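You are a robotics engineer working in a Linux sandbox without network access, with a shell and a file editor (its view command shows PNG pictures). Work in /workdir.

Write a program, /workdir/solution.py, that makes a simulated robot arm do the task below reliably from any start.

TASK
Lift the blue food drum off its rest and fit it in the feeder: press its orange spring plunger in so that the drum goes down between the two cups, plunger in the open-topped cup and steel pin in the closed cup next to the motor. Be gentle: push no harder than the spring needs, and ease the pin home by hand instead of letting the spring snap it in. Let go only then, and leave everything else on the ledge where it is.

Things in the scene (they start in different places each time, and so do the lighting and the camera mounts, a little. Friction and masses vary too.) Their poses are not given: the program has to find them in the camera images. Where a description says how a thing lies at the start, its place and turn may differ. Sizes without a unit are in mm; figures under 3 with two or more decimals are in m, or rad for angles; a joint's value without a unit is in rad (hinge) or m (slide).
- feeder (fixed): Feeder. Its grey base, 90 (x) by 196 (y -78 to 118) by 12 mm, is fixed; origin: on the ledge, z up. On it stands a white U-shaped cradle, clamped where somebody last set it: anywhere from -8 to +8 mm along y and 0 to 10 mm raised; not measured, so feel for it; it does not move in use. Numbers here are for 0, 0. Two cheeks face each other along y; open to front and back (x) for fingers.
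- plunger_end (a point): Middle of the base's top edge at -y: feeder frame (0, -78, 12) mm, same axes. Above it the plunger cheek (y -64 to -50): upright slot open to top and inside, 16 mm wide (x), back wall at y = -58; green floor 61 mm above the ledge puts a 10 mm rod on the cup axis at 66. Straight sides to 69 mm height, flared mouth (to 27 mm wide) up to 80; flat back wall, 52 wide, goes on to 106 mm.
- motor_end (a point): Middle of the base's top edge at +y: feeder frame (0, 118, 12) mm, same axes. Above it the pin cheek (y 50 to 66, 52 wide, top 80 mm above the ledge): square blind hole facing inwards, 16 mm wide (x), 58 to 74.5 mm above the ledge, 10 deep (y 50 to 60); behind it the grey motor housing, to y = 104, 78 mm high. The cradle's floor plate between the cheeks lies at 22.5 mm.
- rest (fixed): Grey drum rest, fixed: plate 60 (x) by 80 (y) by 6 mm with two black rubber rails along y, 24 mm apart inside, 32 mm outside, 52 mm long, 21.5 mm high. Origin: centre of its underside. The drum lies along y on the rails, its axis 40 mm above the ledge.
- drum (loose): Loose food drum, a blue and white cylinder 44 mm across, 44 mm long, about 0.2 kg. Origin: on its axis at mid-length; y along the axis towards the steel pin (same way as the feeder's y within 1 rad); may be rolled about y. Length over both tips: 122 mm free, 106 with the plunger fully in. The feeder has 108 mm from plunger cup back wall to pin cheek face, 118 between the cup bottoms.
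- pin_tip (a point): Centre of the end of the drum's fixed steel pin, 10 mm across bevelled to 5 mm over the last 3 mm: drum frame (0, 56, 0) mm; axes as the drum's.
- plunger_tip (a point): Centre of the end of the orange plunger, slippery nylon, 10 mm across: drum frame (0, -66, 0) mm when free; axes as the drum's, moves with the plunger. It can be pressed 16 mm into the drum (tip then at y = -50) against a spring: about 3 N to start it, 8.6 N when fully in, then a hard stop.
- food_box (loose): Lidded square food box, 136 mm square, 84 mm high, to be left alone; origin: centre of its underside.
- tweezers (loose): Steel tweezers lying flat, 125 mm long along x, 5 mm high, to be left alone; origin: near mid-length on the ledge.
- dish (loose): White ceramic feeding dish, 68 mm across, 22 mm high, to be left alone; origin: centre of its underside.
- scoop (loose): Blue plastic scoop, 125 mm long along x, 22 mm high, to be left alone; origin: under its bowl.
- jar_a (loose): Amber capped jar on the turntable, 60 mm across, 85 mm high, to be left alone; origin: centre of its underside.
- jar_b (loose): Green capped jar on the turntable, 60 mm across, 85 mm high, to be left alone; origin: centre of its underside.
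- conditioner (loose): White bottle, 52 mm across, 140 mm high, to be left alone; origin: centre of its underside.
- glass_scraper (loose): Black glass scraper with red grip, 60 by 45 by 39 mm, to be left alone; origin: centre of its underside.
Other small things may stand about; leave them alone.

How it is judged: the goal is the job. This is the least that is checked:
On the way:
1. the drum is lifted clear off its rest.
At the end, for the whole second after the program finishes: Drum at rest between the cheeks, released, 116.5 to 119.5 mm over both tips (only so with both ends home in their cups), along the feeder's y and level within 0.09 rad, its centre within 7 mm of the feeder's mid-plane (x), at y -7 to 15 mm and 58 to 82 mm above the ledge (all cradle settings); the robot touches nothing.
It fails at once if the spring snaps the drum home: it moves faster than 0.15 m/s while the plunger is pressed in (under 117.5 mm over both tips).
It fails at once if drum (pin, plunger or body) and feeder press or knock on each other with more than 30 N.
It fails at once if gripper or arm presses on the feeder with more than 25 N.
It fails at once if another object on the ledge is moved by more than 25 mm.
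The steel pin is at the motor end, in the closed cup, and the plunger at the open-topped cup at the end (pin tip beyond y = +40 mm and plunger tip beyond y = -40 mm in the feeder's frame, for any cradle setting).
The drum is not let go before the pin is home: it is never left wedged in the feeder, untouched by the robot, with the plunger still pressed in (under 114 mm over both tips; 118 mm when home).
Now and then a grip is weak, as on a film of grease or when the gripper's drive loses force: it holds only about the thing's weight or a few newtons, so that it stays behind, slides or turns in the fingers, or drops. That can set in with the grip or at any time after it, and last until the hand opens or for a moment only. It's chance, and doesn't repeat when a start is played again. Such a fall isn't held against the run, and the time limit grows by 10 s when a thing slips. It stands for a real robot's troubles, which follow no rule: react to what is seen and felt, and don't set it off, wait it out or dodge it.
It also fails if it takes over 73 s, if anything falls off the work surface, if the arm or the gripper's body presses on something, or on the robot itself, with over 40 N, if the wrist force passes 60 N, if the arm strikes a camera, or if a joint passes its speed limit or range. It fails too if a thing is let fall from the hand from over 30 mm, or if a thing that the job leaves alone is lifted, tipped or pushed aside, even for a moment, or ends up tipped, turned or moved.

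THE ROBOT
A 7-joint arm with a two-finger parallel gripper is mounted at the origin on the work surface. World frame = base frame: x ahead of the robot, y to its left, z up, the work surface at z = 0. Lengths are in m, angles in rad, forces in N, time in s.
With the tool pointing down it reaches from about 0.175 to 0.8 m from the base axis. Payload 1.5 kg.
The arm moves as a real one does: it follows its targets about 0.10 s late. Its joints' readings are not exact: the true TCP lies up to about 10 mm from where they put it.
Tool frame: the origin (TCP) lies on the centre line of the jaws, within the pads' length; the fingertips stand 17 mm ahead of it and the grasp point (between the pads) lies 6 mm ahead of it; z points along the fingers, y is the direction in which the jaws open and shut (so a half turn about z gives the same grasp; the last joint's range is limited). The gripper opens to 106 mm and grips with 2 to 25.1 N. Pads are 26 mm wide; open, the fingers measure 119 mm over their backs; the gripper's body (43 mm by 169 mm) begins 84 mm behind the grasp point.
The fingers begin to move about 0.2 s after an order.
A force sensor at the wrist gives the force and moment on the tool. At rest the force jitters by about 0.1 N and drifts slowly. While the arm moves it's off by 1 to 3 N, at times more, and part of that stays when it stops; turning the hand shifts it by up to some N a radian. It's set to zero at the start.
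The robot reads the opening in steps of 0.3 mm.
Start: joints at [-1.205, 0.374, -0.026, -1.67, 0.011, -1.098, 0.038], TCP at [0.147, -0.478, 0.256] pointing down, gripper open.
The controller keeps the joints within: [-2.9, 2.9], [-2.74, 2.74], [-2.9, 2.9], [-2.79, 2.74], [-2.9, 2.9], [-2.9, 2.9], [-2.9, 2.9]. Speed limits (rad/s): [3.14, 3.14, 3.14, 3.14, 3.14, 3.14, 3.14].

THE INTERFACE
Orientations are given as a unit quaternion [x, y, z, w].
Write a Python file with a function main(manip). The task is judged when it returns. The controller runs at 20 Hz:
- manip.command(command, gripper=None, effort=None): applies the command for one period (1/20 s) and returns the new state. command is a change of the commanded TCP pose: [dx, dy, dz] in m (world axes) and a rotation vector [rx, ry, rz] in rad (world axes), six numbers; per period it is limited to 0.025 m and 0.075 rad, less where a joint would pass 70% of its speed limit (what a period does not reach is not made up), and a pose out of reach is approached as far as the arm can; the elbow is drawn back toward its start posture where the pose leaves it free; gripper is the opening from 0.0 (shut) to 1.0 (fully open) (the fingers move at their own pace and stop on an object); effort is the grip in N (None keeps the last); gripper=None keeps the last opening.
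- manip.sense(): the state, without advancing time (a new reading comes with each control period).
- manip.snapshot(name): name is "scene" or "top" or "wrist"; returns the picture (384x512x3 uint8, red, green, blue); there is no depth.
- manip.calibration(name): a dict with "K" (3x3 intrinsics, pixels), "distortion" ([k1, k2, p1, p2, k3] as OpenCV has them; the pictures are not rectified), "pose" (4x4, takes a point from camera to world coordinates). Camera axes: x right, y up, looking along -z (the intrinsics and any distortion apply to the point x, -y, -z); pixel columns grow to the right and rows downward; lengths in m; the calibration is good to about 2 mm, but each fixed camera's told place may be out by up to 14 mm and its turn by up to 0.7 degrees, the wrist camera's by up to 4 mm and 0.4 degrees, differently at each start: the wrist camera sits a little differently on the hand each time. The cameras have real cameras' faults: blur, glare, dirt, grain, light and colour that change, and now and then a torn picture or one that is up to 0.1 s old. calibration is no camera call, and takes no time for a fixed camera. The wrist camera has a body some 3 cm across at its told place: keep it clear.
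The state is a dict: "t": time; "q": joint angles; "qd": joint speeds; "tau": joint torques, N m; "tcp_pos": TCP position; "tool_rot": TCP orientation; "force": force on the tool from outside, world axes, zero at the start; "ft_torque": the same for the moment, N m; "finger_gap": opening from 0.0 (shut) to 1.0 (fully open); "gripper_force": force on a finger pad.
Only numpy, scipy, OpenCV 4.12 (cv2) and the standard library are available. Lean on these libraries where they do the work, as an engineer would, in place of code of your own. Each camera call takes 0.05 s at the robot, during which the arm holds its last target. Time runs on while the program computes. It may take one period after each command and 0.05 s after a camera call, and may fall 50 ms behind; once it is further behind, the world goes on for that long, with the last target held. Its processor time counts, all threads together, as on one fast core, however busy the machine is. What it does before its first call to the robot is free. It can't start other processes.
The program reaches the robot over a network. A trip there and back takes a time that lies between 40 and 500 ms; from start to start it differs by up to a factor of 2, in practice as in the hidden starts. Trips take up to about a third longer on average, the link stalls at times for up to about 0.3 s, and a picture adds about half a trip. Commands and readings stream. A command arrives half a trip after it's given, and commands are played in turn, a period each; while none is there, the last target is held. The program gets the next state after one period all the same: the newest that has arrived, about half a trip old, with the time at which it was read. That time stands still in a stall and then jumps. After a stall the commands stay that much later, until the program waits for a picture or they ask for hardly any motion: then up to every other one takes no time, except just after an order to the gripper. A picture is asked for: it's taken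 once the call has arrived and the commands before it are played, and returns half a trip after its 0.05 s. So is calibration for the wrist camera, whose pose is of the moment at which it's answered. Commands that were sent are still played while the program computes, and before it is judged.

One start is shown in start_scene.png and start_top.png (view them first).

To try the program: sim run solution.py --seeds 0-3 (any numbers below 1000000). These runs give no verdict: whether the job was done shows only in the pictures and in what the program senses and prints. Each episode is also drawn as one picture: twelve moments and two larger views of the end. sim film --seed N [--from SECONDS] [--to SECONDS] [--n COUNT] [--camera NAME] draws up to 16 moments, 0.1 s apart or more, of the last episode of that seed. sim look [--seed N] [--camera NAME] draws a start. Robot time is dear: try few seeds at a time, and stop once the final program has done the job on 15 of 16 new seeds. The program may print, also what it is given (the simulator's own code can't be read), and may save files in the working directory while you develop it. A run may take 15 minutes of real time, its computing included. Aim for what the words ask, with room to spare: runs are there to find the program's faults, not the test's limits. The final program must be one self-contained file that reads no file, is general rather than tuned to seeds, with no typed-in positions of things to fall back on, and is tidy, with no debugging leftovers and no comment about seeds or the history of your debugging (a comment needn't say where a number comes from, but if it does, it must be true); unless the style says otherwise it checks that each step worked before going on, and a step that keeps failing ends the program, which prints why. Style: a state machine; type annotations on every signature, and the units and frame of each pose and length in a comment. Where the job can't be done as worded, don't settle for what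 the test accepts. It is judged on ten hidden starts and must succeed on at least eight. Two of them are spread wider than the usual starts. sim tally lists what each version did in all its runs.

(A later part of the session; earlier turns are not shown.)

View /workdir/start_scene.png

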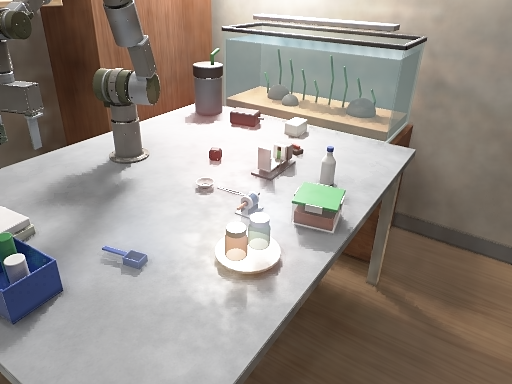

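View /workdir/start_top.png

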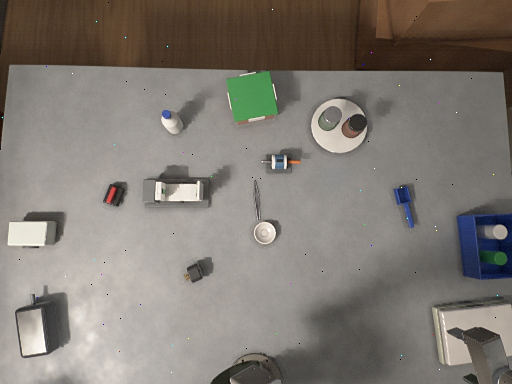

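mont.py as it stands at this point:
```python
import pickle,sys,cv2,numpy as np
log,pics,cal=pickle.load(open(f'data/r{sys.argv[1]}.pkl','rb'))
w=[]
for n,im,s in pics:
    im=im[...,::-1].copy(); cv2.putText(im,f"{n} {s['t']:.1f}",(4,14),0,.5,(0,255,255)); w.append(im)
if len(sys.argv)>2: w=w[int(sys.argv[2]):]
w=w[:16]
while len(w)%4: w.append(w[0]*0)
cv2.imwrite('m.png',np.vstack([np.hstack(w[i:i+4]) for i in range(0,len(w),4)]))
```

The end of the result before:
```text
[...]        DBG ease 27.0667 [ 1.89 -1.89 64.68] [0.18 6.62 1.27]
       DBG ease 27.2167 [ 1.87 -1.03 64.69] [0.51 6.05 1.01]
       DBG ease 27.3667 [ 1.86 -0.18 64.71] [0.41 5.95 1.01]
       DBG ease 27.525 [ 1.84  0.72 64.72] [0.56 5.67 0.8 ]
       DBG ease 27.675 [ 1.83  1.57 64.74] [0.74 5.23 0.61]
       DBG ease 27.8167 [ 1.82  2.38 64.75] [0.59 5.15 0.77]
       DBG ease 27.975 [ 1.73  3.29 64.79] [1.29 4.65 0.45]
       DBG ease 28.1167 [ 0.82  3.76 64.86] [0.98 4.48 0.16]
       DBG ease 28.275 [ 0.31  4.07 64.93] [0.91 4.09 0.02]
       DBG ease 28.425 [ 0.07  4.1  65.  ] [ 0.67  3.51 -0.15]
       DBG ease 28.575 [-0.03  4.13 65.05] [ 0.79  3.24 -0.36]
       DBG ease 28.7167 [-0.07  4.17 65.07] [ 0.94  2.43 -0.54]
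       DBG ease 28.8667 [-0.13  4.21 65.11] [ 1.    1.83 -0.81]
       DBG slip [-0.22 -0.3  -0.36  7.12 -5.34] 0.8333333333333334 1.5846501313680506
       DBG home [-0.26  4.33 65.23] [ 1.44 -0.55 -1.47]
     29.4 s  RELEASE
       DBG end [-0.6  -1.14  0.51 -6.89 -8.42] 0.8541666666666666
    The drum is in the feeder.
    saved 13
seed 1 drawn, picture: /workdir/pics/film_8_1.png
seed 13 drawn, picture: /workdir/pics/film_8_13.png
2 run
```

View /workdir/pics/film_8_1.png

```bash
cd /workdir; python3 mont.py 1; sim tally
```

View /workdir/m.png

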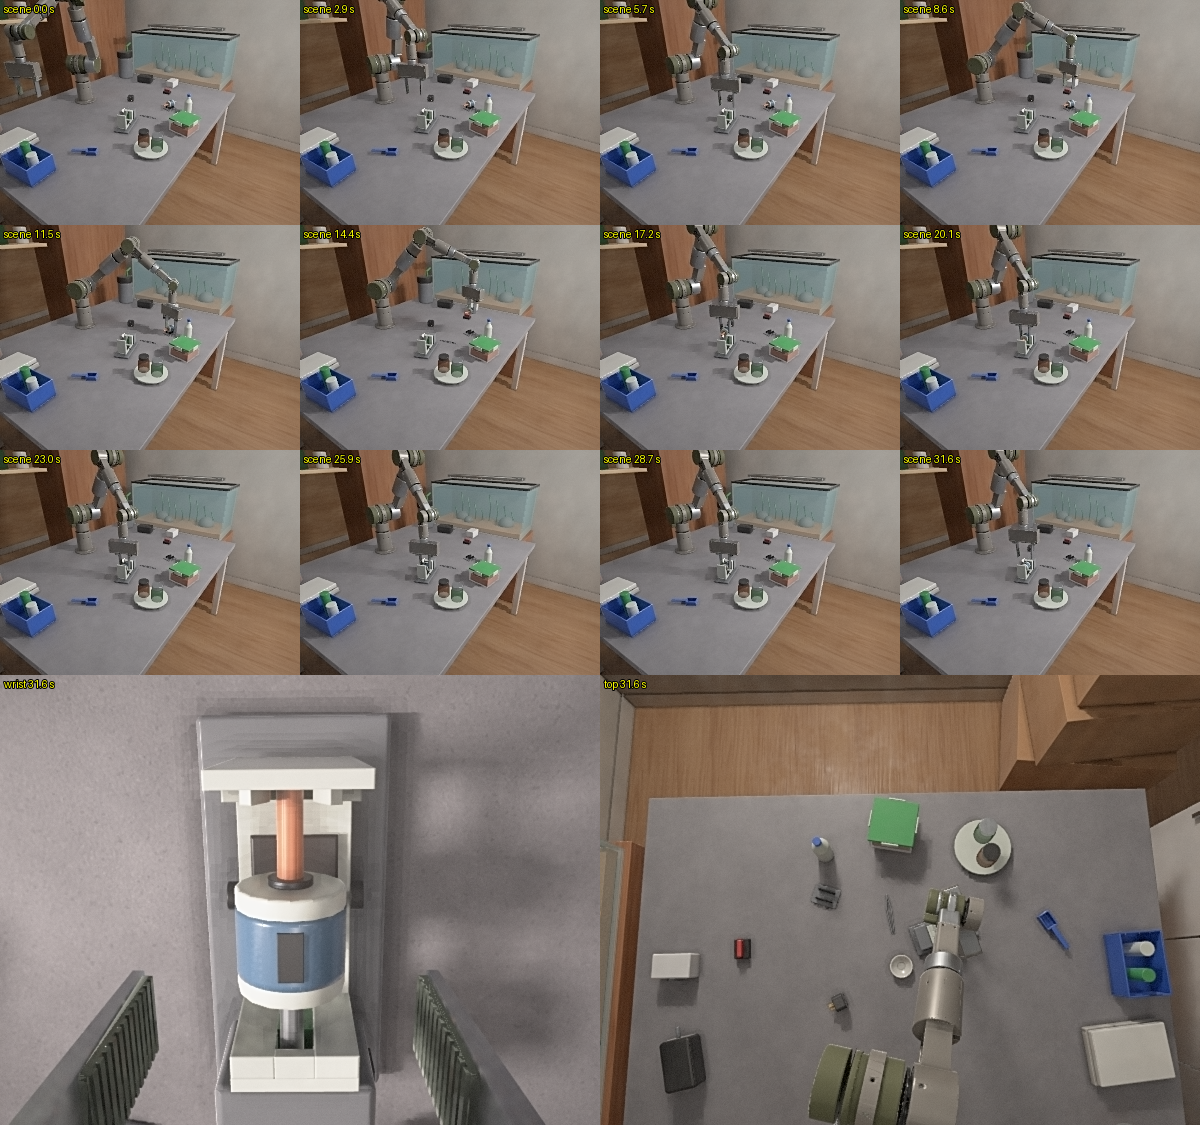

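```text
version 1, probe.py: 1 runs, on seeds 0; peak wrist force 0 N, highest fall 0 mm, largest shift of a thing to be left alone 0 mm
version 2, probe.py: 3 runs, on seeds 1-3; peak wrist force 2 N, highest fall 0 mm, largest shift of a thing to be left alone 0 mm
version 3, dev.py: 2 runs, on seeds 3,11; peak wrist force 9 N, highest fall 0 mm, largest shift of a thing to be left alone 0 mm
version 4, dev.py: 2 runs, on seeds 1,13; peak wrist force 10 N, highest fall 0 mm, largest shift of a thing to be left alone 0 mm
The program as it stands hasn't run.
```

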